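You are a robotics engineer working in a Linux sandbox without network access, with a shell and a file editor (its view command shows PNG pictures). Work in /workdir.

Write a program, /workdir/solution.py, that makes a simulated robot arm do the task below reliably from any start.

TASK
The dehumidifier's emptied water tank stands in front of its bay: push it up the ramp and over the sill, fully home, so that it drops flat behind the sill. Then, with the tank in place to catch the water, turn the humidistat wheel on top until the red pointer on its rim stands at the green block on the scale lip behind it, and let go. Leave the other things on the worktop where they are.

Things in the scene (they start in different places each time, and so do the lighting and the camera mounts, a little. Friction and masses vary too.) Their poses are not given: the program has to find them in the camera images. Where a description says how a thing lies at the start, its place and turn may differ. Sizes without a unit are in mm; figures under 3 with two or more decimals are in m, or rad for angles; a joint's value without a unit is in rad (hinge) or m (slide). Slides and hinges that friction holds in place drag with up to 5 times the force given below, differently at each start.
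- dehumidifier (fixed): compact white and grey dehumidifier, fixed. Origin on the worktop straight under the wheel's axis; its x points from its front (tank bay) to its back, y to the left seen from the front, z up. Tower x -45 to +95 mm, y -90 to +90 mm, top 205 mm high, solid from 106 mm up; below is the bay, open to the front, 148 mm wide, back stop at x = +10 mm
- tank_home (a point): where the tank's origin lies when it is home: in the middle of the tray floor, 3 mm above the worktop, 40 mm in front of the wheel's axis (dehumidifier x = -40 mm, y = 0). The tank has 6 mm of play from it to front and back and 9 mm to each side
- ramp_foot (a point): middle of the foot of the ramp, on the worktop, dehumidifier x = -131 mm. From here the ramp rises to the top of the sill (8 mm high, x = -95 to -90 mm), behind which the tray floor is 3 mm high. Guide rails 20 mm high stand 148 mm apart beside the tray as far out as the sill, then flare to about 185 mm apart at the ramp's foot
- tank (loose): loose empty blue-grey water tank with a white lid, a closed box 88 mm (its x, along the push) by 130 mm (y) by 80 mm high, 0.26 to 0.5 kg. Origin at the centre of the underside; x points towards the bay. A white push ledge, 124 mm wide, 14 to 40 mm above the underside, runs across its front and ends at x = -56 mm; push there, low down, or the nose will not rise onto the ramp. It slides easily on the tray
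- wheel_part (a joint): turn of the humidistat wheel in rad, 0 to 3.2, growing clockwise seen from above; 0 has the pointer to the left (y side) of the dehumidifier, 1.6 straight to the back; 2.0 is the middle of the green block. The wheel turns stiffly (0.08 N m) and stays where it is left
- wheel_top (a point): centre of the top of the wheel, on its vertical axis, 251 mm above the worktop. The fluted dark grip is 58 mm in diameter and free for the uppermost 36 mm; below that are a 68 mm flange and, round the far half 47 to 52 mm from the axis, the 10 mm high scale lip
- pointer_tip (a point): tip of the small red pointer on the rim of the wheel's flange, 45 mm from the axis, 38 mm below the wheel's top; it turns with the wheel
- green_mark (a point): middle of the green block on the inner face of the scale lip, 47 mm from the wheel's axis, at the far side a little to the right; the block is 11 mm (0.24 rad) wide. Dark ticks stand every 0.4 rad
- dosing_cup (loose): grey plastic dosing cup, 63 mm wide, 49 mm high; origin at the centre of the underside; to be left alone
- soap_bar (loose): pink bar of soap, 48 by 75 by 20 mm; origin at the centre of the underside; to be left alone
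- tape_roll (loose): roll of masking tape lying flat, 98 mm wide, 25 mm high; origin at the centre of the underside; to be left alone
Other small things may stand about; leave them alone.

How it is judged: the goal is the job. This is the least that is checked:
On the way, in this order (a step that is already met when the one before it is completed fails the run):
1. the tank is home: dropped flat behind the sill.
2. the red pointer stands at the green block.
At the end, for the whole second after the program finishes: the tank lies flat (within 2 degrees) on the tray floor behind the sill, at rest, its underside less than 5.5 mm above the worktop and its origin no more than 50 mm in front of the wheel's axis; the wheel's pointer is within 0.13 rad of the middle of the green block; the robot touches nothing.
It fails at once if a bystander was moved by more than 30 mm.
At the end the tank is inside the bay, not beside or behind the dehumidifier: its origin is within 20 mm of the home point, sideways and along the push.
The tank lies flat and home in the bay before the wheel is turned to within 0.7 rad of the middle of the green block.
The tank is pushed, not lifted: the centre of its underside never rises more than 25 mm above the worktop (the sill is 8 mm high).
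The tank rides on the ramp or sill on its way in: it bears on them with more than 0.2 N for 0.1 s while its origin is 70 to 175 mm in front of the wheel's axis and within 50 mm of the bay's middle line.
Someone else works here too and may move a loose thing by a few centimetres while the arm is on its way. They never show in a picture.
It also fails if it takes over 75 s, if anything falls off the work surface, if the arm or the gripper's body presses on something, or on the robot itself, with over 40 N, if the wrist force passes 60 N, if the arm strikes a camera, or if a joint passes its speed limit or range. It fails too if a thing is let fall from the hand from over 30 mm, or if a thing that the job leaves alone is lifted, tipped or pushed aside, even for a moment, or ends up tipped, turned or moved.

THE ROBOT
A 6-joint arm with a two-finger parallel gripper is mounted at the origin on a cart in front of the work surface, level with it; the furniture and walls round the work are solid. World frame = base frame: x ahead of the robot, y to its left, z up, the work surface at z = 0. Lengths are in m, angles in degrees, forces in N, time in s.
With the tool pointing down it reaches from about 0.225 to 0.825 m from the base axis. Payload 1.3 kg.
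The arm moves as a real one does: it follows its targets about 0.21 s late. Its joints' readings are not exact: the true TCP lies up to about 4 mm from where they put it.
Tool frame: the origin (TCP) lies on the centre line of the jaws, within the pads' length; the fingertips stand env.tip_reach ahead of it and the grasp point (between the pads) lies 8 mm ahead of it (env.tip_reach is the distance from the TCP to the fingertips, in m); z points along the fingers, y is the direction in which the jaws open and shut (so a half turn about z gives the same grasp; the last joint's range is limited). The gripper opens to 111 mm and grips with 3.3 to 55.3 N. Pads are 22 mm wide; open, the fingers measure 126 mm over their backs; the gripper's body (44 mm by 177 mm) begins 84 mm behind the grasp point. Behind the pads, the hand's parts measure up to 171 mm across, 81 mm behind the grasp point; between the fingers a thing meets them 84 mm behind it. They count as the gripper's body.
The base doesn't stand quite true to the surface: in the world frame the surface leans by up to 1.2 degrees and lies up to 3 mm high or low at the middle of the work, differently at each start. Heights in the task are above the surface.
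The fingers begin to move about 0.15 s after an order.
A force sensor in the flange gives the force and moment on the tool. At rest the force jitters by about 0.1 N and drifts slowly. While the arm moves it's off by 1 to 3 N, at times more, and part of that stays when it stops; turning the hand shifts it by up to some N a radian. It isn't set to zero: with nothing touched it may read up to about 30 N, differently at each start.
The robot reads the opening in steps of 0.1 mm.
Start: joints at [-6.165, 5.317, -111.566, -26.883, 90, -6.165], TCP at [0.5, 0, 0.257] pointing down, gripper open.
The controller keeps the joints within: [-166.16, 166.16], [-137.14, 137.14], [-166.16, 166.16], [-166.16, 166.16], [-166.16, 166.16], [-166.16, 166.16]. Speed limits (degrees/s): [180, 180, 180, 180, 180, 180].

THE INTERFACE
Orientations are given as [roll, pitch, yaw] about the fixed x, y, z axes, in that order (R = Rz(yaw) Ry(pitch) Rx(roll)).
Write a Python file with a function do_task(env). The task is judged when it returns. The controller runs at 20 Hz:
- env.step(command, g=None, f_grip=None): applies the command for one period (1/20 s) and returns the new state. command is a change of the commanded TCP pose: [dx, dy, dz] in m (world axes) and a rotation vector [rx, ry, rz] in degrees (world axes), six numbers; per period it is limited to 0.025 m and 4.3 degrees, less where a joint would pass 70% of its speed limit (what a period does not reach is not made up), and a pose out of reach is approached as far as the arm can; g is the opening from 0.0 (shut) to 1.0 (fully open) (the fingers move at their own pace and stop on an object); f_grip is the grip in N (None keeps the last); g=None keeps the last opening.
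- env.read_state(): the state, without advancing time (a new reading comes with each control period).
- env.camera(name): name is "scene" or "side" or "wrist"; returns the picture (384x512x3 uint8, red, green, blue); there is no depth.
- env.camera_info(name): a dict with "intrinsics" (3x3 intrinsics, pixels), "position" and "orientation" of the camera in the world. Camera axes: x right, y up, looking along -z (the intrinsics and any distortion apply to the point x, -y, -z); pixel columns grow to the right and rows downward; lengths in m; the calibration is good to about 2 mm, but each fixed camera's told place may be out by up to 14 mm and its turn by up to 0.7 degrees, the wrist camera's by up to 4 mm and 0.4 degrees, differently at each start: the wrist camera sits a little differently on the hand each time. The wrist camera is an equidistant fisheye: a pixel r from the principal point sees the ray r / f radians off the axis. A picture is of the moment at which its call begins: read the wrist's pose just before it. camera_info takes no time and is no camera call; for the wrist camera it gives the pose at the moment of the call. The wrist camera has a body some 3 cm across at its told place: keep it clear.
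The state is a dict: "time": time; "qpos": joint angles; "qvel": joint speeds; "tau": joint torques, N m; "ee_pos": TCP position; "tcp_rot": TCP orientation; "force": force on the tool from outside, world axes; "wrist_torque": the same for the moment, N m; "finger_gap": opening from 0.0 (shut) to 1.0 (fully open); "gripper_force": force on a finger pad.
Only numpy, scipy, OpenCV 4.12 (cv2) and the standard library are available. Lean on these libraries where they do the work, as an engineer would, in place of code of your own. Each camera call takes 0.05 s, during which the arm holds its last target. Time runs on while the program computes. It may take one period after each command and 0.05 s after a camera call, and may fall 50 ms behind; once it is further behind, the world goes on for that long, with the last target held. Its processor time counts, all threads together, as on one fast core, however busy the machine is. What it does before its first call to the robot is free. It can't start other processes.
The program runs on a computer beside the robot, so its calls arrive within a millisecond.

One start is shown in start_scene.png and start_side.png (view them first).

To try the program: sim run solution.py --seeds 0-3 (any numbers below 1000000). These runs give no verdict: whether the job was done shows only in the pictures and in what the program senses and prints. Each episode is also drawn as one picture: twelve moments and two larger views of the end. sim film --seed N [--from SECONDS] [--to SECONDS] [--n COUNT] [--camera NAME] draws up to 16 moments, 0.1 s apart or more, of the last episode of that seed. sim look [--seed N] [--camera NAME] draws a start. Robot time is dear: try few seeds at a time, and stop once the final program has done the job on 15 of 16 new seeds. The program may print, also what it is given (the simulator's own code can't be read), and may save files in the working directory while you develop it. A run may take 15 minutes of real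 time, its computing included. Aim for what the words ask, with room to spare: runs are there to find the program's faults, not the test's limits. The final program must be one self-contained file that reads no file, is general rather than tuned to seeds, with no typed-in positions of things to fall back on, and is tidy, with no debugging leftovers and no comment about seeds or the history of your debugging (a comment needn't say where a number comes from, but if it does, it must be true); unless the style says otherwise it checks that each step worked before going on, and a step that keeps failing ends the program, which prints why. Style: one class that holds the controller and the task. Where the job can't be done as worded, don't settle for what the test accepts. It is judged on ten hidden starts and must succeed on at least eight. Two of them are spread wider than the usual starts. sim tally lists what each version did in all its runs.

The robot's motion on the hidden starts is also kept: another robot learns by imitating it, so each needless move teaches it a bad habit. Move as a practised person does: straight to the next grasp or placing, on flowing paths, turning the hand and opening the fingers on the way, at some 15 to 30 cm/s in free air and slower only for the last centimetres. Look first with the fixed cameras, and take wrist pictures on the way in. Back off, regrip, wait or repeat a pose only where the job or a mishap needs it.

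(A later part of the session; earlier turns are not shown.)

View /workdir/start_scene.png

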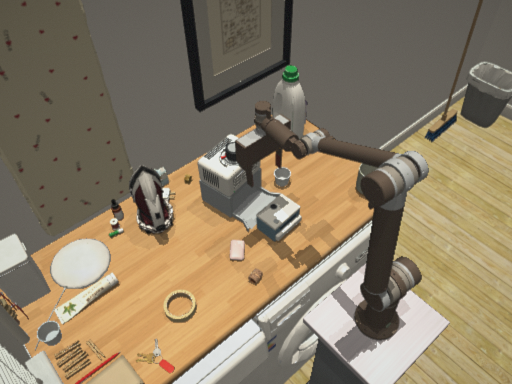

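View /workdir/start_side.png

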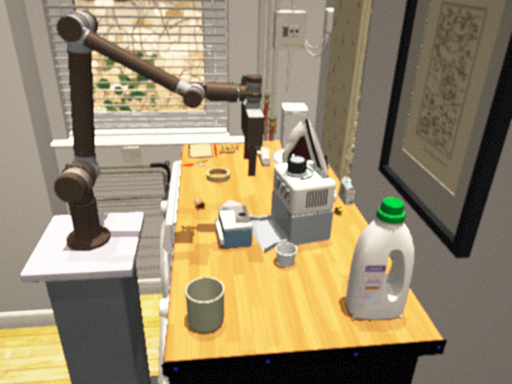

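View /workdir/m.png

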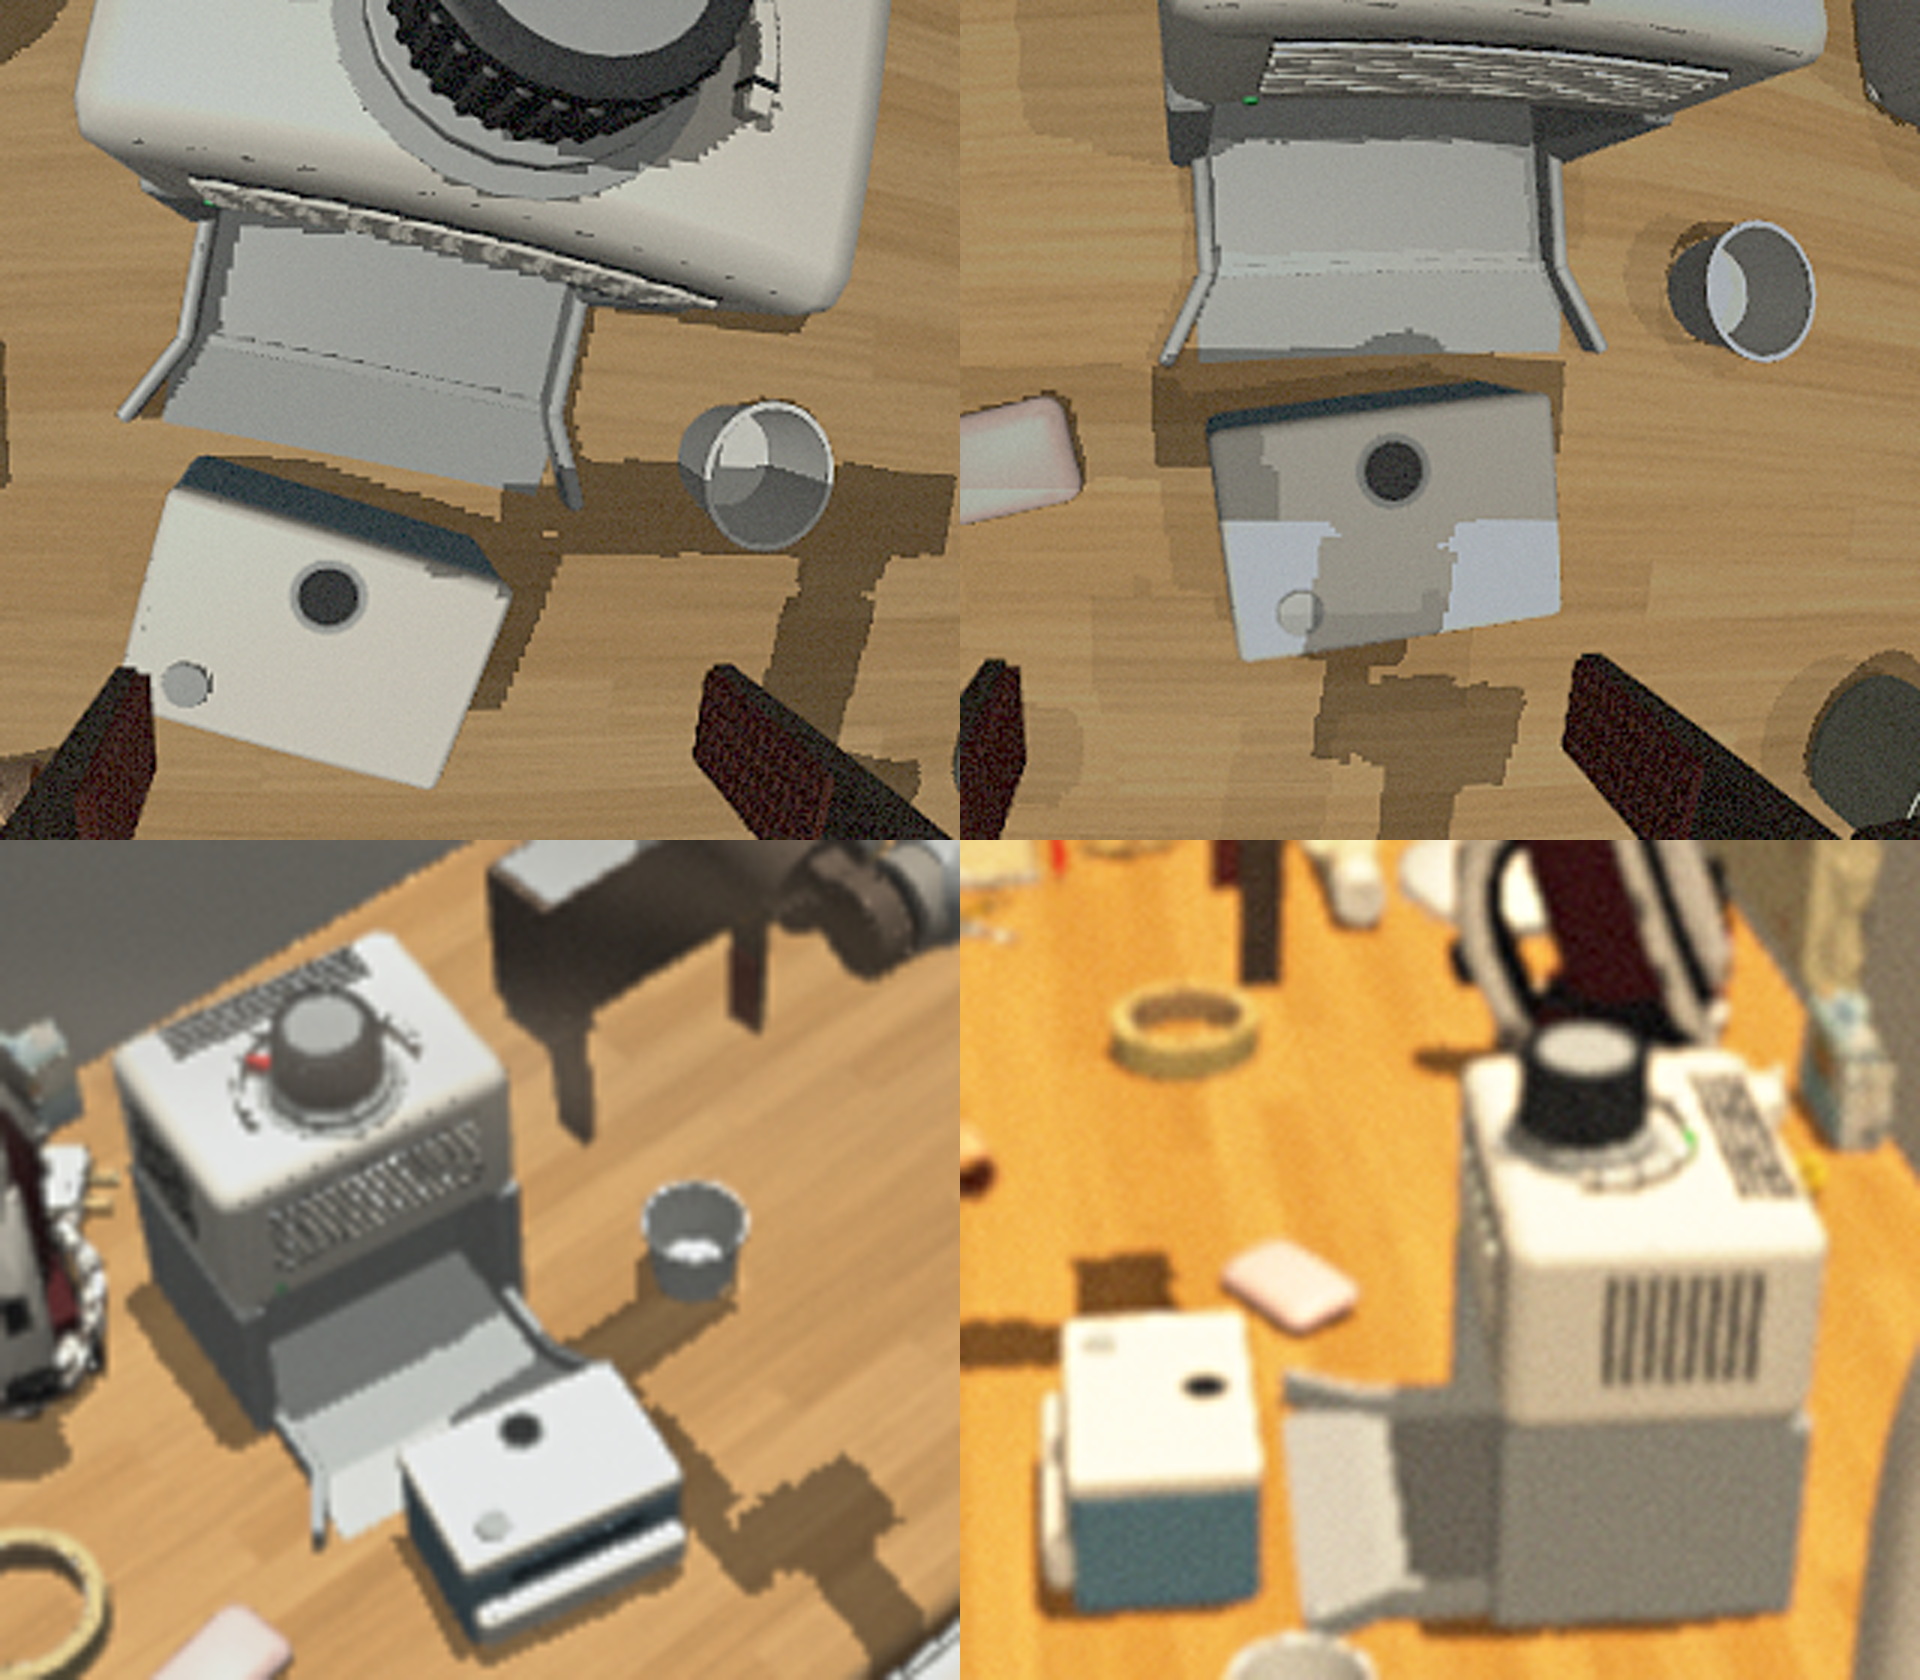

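```bash
cd /workdir; python3 -c "
import cv2,numpy as np,pickle
D=[pickle.load(open(f'data/start{i}.pkl','rb')) for i in range(24)]
rows=[]
for k in (1,10,13,19,6):
  r=[]
  for c in ('scene','side','wrist'):
    im=cv2.GaussianBlur(D[k][c][1].astype(np.float32),(0,0),0.7)
    w=(im[...,0]-im[...,2])/(im[...,0]+im[...,2]+10)
    r.append(cv2.applyColorMap(np.clip((w+.3)*255,0,255).astype(np.uint8),cv2.COLORMAP_TURBO))
  rows.append(np.hstack(r))
cv2.imwrite('m.png',np.vstack(rows))
"
```

View /workdir/m.png

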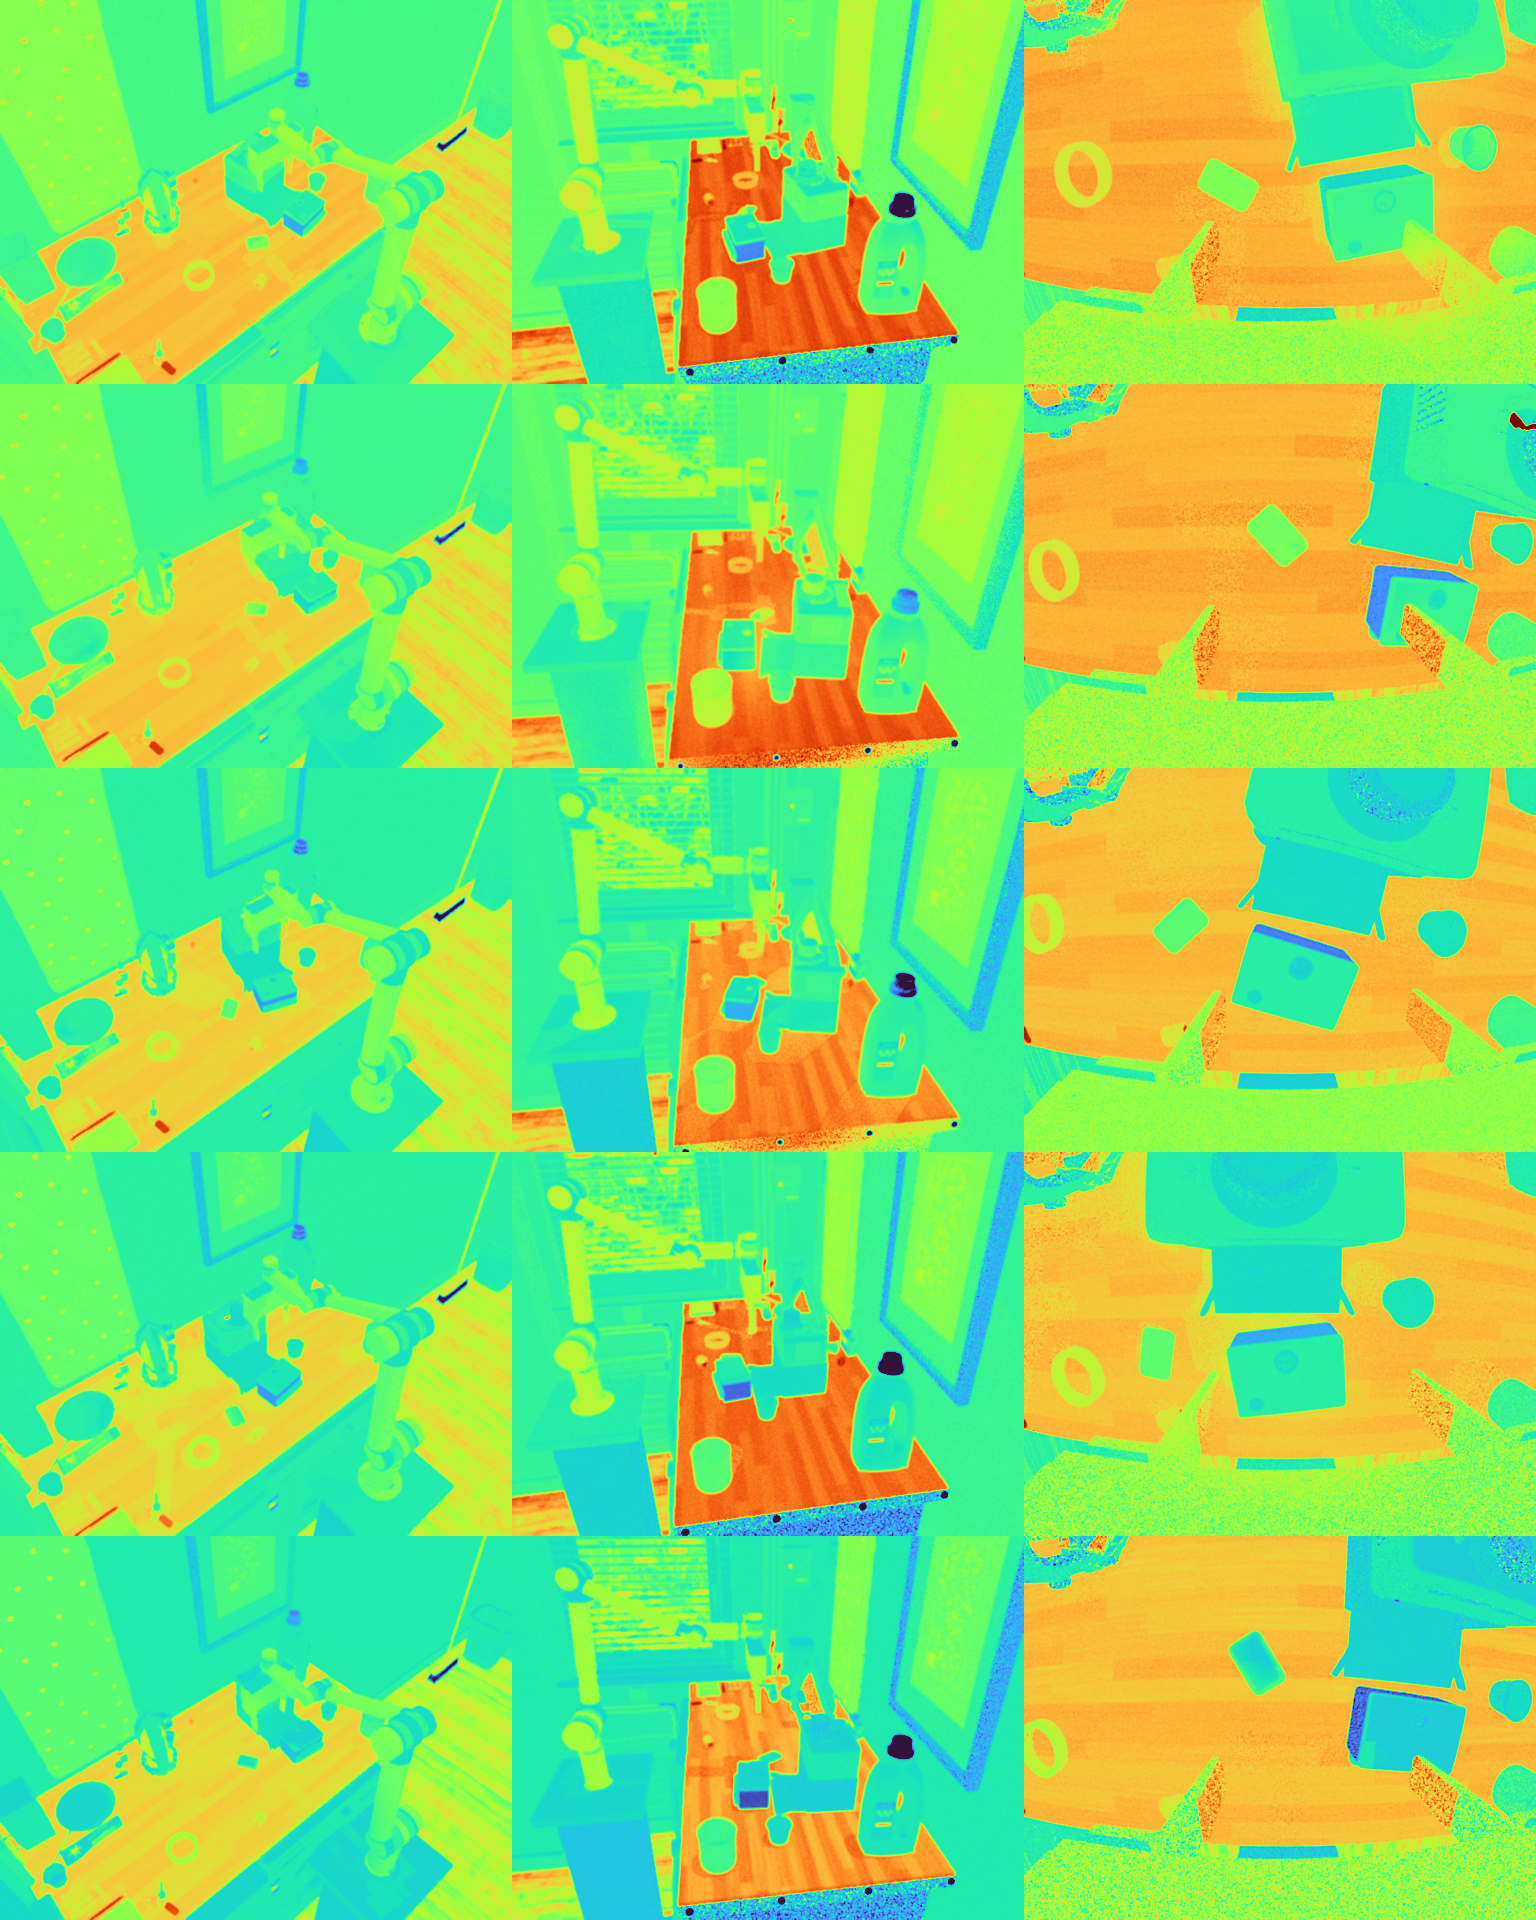

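```bash
cd /workdir; cat > dev/vis.py <<'E'
from types import SimpleNamespace
import cv2
import numpy as np
from scipy.spatial.transform import Rotation

cv2.setNumThreads(1)
MM = 1e-3

def unit(v):
    return v / np.maximum(np.linalg.norm(v, axis=-1, keepdims=True), 1e-12)

def pose(position=(0, 0, 0), yaw=0.0, pitch=0.0):
    T = np.eye(4)
    T[:3, :3] = Rotation.from_euler("yz", [pitch, yaw]).as_matrix()
    T[:3, 3] = position
    return T

def apply(T, points):
    return np.asarray(points) @ T[:3, :3].T + T[:3, 3]

def yaw_of(T):
    return np.arctan2(T[1, 0], T[0, 0])

def box(x, y, z, radius=0.0, frame=np.eye(4)):
    lo, hi = np.array([x, y, z]).T * MM
    return SimpleNamespace(frame=frame @ pose((lo + hi) / 2), half=(hi - lo) / 2, radius=radius * MM)

def solid(boxes, spacing):
    rows = []
    for b in boxes:
        axes, core = b.frame[:3, :3].T, b.half - b.radius
        for k in range(3):
            i, j = (k + 1) % 3, (k + 2) % 3
            count = int(2 * core[k] / spacing)
            for s in (np.arange(count) + 0.5) / max(count, 1) * 2 - 1:
                for a, c in ((1, 1), (1, -1), (-1, 1), (-1, -1)):
                    p = b.frame[:3, 3] + s * core[k] * axes[k] + a * core[i] * axes[i] + c * core[j] * axes[j]
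                    rows.append([*p, *axes[k], *(a * axes[i]), *(c * axes[j]), b.radius])
    r = np.array(rows)
    return SimpleNamespace(boxes=boxes, point=r[:, :3], along=r[:, 3:6], face_a=r[:, 6:9], face_b=r[:, 9:12], radius=r[:, 12:])

def rails(side):
    flare = pose((-95 * MM, side * 76.5 * MM, 0), yaw=-side * np.arctan2(18.5, 36))
    return [box((-95, -45), sorted((side * 74, side * 79)), (0, 20), 1.5),
            box((-41, 0), (-2.5, 2.5), (0, 20), 1.5, flare)]

TANK = solid([box((-44, 44), (-65, 65), (0, 80), 3), box((-56, -40), (-62, 62), (14, 40), 3)], 7 * MM)
UNIT = solid([box((-45, 95), (-90, 90), (0, 106), 2), box((-45, 95), (-90, 90), (106, 205), 10),
              box((-131, -45), (-74, 74), (0, 0.5)), *rails(1), *rails(-1)], 8 * MM)

def make_view(info, image, fisheye):
    R = Rotation.from_euler("xyz", info["orientation"], degrees=True).as_matrix() * [1, -1, -1]
    rgb = cv2.GaussianBlur(image.astype(np.float32), (0, 0), 0.8)
    red, green, blue = cv2.split(rgb)
    K = np.asarray(info["intrinsics"])
    return SimpleNamespace(R=R, eye=np.asarray(info["position"]), f=K[0, 0], centre=K[:2, 2], fisheye=fisheye,
                           rgb=rgb, warmth=(red - blue) / (red + blue + 10), grey=(red + green + blue) / 3)

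def project(view, points):
    p = (points - view.eye) @ view.R
    if view.fisheye:
        r = np.hypot(p[..., 0], p[..., 1]) + 1e-12
        scale = np.arctan2(r, p[..., 2]) / r
    else:
        scale = 1 / np.maximum(p[..., 2], 1e-3)
    return view.centre + view.f * scale[..., None] * p[..., :2]

def sample(image, pixels, outside=np.nan):
    return cv2.remap(image, pixels.astype(np.float32), None, cv2.INTER_LINEAR, borderValue=(outside,) * 4)

def hits(boxes, T, eye, points):
    hit = np.zeros(len(points), bool)
    for b in boxes:
        F = T @ b.frame
        o, d = (eye - F[:3, 3]) @ F[:3, :3], (points - eye) @ F[:3, :3] + 1e-12
        t1, t2 = (-b.half - o) / d, (b.half - o) / d
        hit |= np.maximum(np.minimum(t1, t2).max(1), 0) < np.maximum(t1, t2).min(1)
    return hit

def outline(view, model, T, blockers):
    eye = (view.eye - T[:3, 3]) @ T[:3, :3]
    sight = model.point - eye
    keep = (sight * model.face_a).sum(1) * (sight * model.face_b).sum(1) < 0
    out = unit(np.cross(sight[keep], model.along[keep]))
    out *= np.sign((out * (model.face_a + model.face_b)[keep]).sum(1, keepdims=True))
    local = model.point[keep] + model.radius[keep] * out
    beside = apply(T, local + (3 * MM + 0.45*model.radius[keep]) * out)
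    pixel = project(view, apply(T, local))
    along = unit(project(view, apply(T, local + MM * model.along[keep])) - pixel)
    normal = along[:, ::-1] * [1, -1]
    normal *= np.sign((normal * (project(view, beside) - pixel)).sum(1, keepdims=True))
    free = ((pixel > 4) & (pixel < np.array(view.grey.shape[::-1]) - 5)).all(1)
    for boxes, frame in [(model.boxes, T), *blockers]:
        free &= ~hits(boxes, frame, view.eye, beside)
    return local[free], pixel[free], normal[free]

def pixel_jacobian(view, T, local, pixel):
    moves = np.concatenate([np.broadcast_to(np.eye(3)[:, None], (3, *local.shape)), np.cross(np.eye(3)[:, None], local)])
    return (project(view, apply(T, local + 1e-5 * moves)) - pixel) / 1e-5

def moved(T, delta):
    D = np.eye(4)
    D[:3, :3], D[:3, 3] = Rotation.from_rotvec(delta[3:]).as_matrix(), delta[:3]
    return T @ D

def offset(A, B):
    D = np.linalg.inv(A) @ B
    return np.r_[D[:3, 3], Rotation.from_matrix(D[:3, :3]).as_rotvec()]

def find_edges(image, pixel, normal, reach, least):
    steps = np.arange(-reach - 2, reach + 2.1, 0.5)
    profile = sample(image, pixel[:, None] + steps[:, None] * normal[:, None])
    rise = np.nan_to_num(profile[:, 6:] - profile[:, :-6])
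    at = steps[3:-3]
    best = (np.minimum(rise, 3*least) * (1 - 0.3 * np.abs(at) / reach) + 0.3*rise).argmax(1)
    rows = np.arange(len(pixel))
    weight = np.maximum(rise - 0.5 * rise[rows, best, None], 0) * (np.abs(at - at[best, None]) <= 2.5)
    return (weight @ at) / (weight.sum(1) + 1e-9), rise[rows, best] > least

def fit(views, model, T, prior, info, blockers, reaches, sigma=3.0):
    for reach in reaches:
        J, e, total = [], [], 0
        for view in views:
            local, pixel, normal = outline(view, model, T, blockers)
            total += len(local)
            if len(local):
                shift, found = find_edges(view.warmth, pixel, normal, reach, 0.09)
                J.append((pixel_jacobian(view, T, local, pixel) * normal).sum(2).T[found])
                e.append(shift[found])
        if not J:
            return T, info, 0, 0
        J, e = np.concatenate(J), np.concatenate(e)
        delta, pull = np.zeros(6), offset(T, prior)
        for scale in np.geomspace(reach, max(1.0,reach / 4), 4):
            w = 1 / (1 + ((e - J @ delta) / scale) ** 2) ** 2 / sigma**2
            H = info + (J.T * w) @ J
            delta = np.linalg.solve(H, info @ pull + (J.T * w) @ e)
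        T = moved(T, delta)
    return T, H, (np.abs(e - J @ delta) < 1.5).sum(), total

CELL = 6 * MM
def hull(views, heights):
    xs, ys = np.arange(0.2, 0.95, CELL), np.arange(-0.55, 0.55, CELL)
    X, Y = np.meshgrid(xs, ys)
    layers = {}
    for view in views:
        table = sample(view.warmth, project(view, np.dstack([X, Y, 0 * X])))
        wood = np.nanpercentile(table, 75)
        for z in heights:
            w = sample(view.warmth, project(view, np.dstack([X, Y, 0 * X + z])))
            solidity = np.clip((wood - w - 0.12) / 0.12, 0, 1)
            if view.fisheye:
                solidity[sample(view.grey, project(view, np.dstack([X, Y, 0 * X + z]))) < 30] = np.nan
            layers[z] = np.fmin(layers.get(z, np.float32(1)), solidity)
    return X, Y, layers

def search(X, Y, layers, model, yaws, near=None):
    r = np.arange(-30, 31) * CELL
    u, v = np.meshgrid(r, r)
    kernels = {}
    for z in layers:
        inside = np.zeros(u.shape, bool)
        for b in model.boxes:
            p = (np.dstack([u, v, 0 * u + z]) - b.frame[:3, 3]) @ b.frame[:3, :3]
            inside |= (np.abs(p) <= b.half+1e-6).all(2)
        if inside.any():
            ring = cv2.dilate(inside.astype(np.uint8), np.ones((9, 9))).astype(bool) & ~inside
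            kernels[z] = (inside / inside.sum() - ring / ring.sum()).astype(np.float32)
    best = (-np.inf, None)
    for yaw in yaws:
        M = cv2.getRotationMatrix2D((30, 30), -np.degrees(yaw), 1)
        score = sum(cv2.filter2D(layers[z], -1, cv2.warpAffine(k, M, u.shape), borderType=cv2.BORDER_REPLICATE) for z, k in kernels.items()) / len(kernels)
        if near is not None:
            score = score - (np.hypot(X - near[0], Y - near[1]) > 0.11)
        at = np.unravel_index(score.argmax(), score.shape)
        if score[at] > best[0]:
            best = (score[at], pose((X[at], Y[at], 0), yaw))
    return best
E
cat > dev/t1.py <<'E'
import sys,pickle,time; sys.path.insert(0,'dev')
from vis import *
ims=[]
P=np.diag(1/np.array([.03,.03,.005,.012,.012,.3])**2)
for k in range(24):
    d=pickle.load(open(f'data/start{k}.pkl','rb'))
    t0=time.process_time()
    V=[make_view(*d[c],c=='wrist') for c in ('scene','side','wrist')]
    X,Y,L=hull(V,(0,.04,.075,.195))
    su,U=search(X,Y,L,UNIT,np.radians(np.arange(-42,43,6)))
    st,T=search(X,Y,L,TANK,yaw_of(U)+np.radians(np.arange(-30,31,6)),apply(U,[-.2,0,0]))
    t1=time.process_time()
    U2,H,n,m=fit(V[2:],UNIT,U,U,P,[(TANK.boxes,T)],(14,8,4,3))
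    T2,H2,n2,m2=fit(V[2:],TANK,T,T,P,[(UNIT.boxes,U2)],(14,8,4,3))
    t2=time.process_time()
    f=lambda o:np.round(np.r_[o[:3]*1e3,np.degrees(o[3:])],1)
    print(k,'%.2f %.2f'%(su,st),f(offset(np.eye(4),U2)),f(offset(U,U2))[[0,1,5]],n,m,'|',f(offset(U2,T2)),f(offset(T,T2))[[0,1,5]],n2,m2,'%.3f %.3f'%(t1-t0,t2-t1))
    im=cv2.resize(d['wrist'][1][...,::-1],None,fx=2,fy=2,interpolation=cv2.INTER_CUBIC)
    for M,A,B in((UNIT,U2,(TANK.boxes,T2)),(TANK,T2,(UNIT.boxes,U2))):
        for p in outline(V[2],M,A,[B])[1]: cv2.circle(im,tuple(int(round(x)) for x in p*2+.5),1,(0,255,0),-1)
    ims.append(im[:560])
cv2.imwrite('m.png',np.vstack([np.hstack([ims[a],ims[b]]) for a,b in((3,22),(10,11),(2,19))]))
E
python3 -c "import numpy;numpy.set_printoptions(suppress=True,linewidth=200);exec(open('dev/t1.py').read())"
```

View /workdir/m.png

```text
0 0.53 0.79 [687.8 -26.7   1.9   0.3   0.2 -12.2] [ 1.4  1.7 -0.2] 68 90 | [-189.6   14.4    0.5   -0.3   -0.2    3. ] [ 6.3 -3.2  2.8] 92 92 0.210 0.010
1 0.50 0.75 [633.2 -59.6   1.3  -0.3   0.   10.8] [ 2.1  4.1 -1.2] 89 116 | [-195.3   -4.5   -2.6    0.4    0.1   -1.3] [-3.8  0.3 -2.5] 72 79 0.136 0.008
2 0.35 0.72 [ 642.  -224.2   -0.8    0.1   -0.1    1.3] [  3.  -10.6  -4.7] 55 76 | [-196.8   -2.1   -3.4   -0.     0.1   -4.9] [-6.7  1.3 -3.6] 62 76 0.135 0.008
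3 0.54 0.76 [634.4 -12.5   1.6   0.1   0.  -11.7] [-11.  -23.3   0.3] 82 113 | [-192.9    3.3   -4.1   -0.1    0.    -5.4] [ 1.9 -7.8 -5.1] 73 76 0.136 0.008
4 0.43 0.74 [686.1 -81.9   2.7   0.   -0.1  -5.9] [  6.1 -11.9  -5.9] 66 88 | [-196.4   -5.9   -6.4   -0.1    0.1   -6.5] [ 8.7 -1.8 -0.4] 95 95 0.143 0.008
5 0.46 0.77 [704.5 -70.2   1.1  -0.1   0.3  -9.9] [ 1.8 -6.   2.1] 64 88 | [-191.1   -1.5   -3.1    0.1   -0.3   -5.3] [ 9.5  3.1 -3.2] 80 95 0.141 0.008
6 0.35 0.63 [ 655.5 -150.3    1.6   -0.1    0.3   -2.5] [ -6.5 -20.3  -2.5] 59 82 | [-188.3    5.5   -2.     0.1   -0.1   -3.4] [ -1.1 -12.8   0.1] 71 75 0.141 0.008
7 0.61 0.82 [617.5  52.2   2.3  -0.   -0.2  -7.3] [ 5.5 -8.9  4.7] 68 118 | [-194.9   12.7   -1.     0.1    0.2    5.3] [ 9.8 -8.4 -2. ] 70 78 0.138 0.008
8 0.49 0.70 [658.1  53.2   4.6  -0.1   0.3   6.6] [2.4 2.9 0.6] 86 102 | [-190.7   -3.    -7.5    0.1   -0.2   -1.8] [-1.   2.3  4.8] 76 76 0.139 0.008
9 0.43 0.76 [671.4 -91.3   2.4  -0.1   0.3   7.1] [  6.  -16.9  -4.9] 68 91 | [-191.1   13.3   -5.     0.1   -0.2    5. ] [ 2.3 -8.4  0.1] 79 79 0.139 0.008
10 0.49 0.71 [ 618.6 -186.8    0.4    0.     0.1   -9. ] [-0.4 -8.9 -3. ] 66 87 | [-192.9  -13.    -4.1   -0.    -0.1    4.3] [ -0.3 -15.4   1.2] 66 75 0.136 0.008
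11 0.70 0.72 [631.4 118.9   3.3  -0.1  -0.2  -7.6] [11.8 -0.7  4.4] 54 115 | [-195.    -3.3   -3.5    0.1    0.2   -6.4] [8.8 4.1 4. ] 73 79 0.136 0.008
12 0.59 0.77 [637.    7.3   0.7   0.    0.4  -6.7] [-0.3 -6.8 -0.7] 80 111 | [-198.5   13.2   -1.9    0.    -0.4   -6.6] [ 1.5  0.1 -1.3] 72 76 0.136 0.008
13 0.55 0.80 [637.3 -51.9  -2.6  -0.   -0.1 -12.9] [ 0.5 -5.9 -0.9] 85 113 | [-196.5   10.8   -1.2   -0.     0.2   -5.2] [ 1.9  1.  -0.1] 76 77 0.140 0.008
14 0.45 0.72 [645.6 -62.6   2.7  -0.2  -0.3   7.9] [ 7.8 -0.2 -4.1] 77 110 | [-191.8   -1.9   -3.4    0.2    0.3    3.3] [-2.6 -2.2 -0.9] 76 79 0.138 0.008
15 0.45 0.69 [ 629.1 -176.8    0.5    0.    -0.    -3.8] [ 9.1 -4.8 -3.8] 63 86 | [-196.4   -3.8   -3.     0.     0.     1.1] [ 5.  -1.   3.3] 65 76 0.137 0.008
16 0.50 0.82 [668.9 -43.1   3.3  -0.1   0.2  -4.4] [-5.1 -9.1 -4.4] 70 101 | [-193.2  -14.    -2.1    0.2   -0.1    4.4] [-0.8 -2.3  0. ] 76 79 0.135 0.008
17 0.65 0.78 [637.3  34.9   1.9   0.1   0.3 -12. ] [-1.3  2.7 -0. ] 80 116 | [-193.3   -9.8   -4.4   -0.    -0.3   -1.9] [-0.6  3.5 -1.9] 71 76 0.135 0.008
18 0.62 0.75 [656.   59.7   2.3   0.1  -0.3 -10.8] [ 1.7 -8.1  1.2] 72 107 | [-188.3    4.7    1.    -0.     0.2    1.1] [ 8.7 -2.7  2.3] 73 78 0.136 0.008
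19 0.54 0.76 [631.5  22.9   1.1   0.2  -0.3  -0. ] [ 0.5  8.9 -6. ] 86 119 | [-194.   -14.8   -0.3   -0.2    0.3    6.6] [-2.5  6.2  6.6] 76 76 0.139 0.008
20 0.56 0.78 [675.5  95.5   0.7   0.   -0.1 -11.9] [-2.6 -9.3  0.1] 59 92 | [-195.     9.2   -1.7   -0.    -0.     1. ] [ 4.8 -0.2  1.1] 76 79 0.138 0.008
21 0.62 0.76 [644.3 -58.2   1.6  -0.2   0.5 -10.9] [6.2 1.1 1.1] 65 110 | [-193.6   14.    -2.5    0.2   -0.3   -5.6] [ 4.3  2.9 -4.5] 76 79 0.139 0.008
22 0.42 0.76 [689.8 -60.8   1.7  -0.1   0.3   4. ] [ 8.8 -9.8 -2. ] 68 89 | [-193.4   15.4   -5.9    0.    -0.2    4. ] [ 1.6 -1.2  2. ] 76 95 0.138 0.008
23 0.61 0.79 [634.8 -13.7   5.4   0.1  -0.1 -10.7] [ 3.5 -3.   1.3] 85 114 | [-192.5    8.2   -3.    -0.2    0.    -3.8] [ 7.4 -0.3 -2.5] 73 76 0.137 0.008
```

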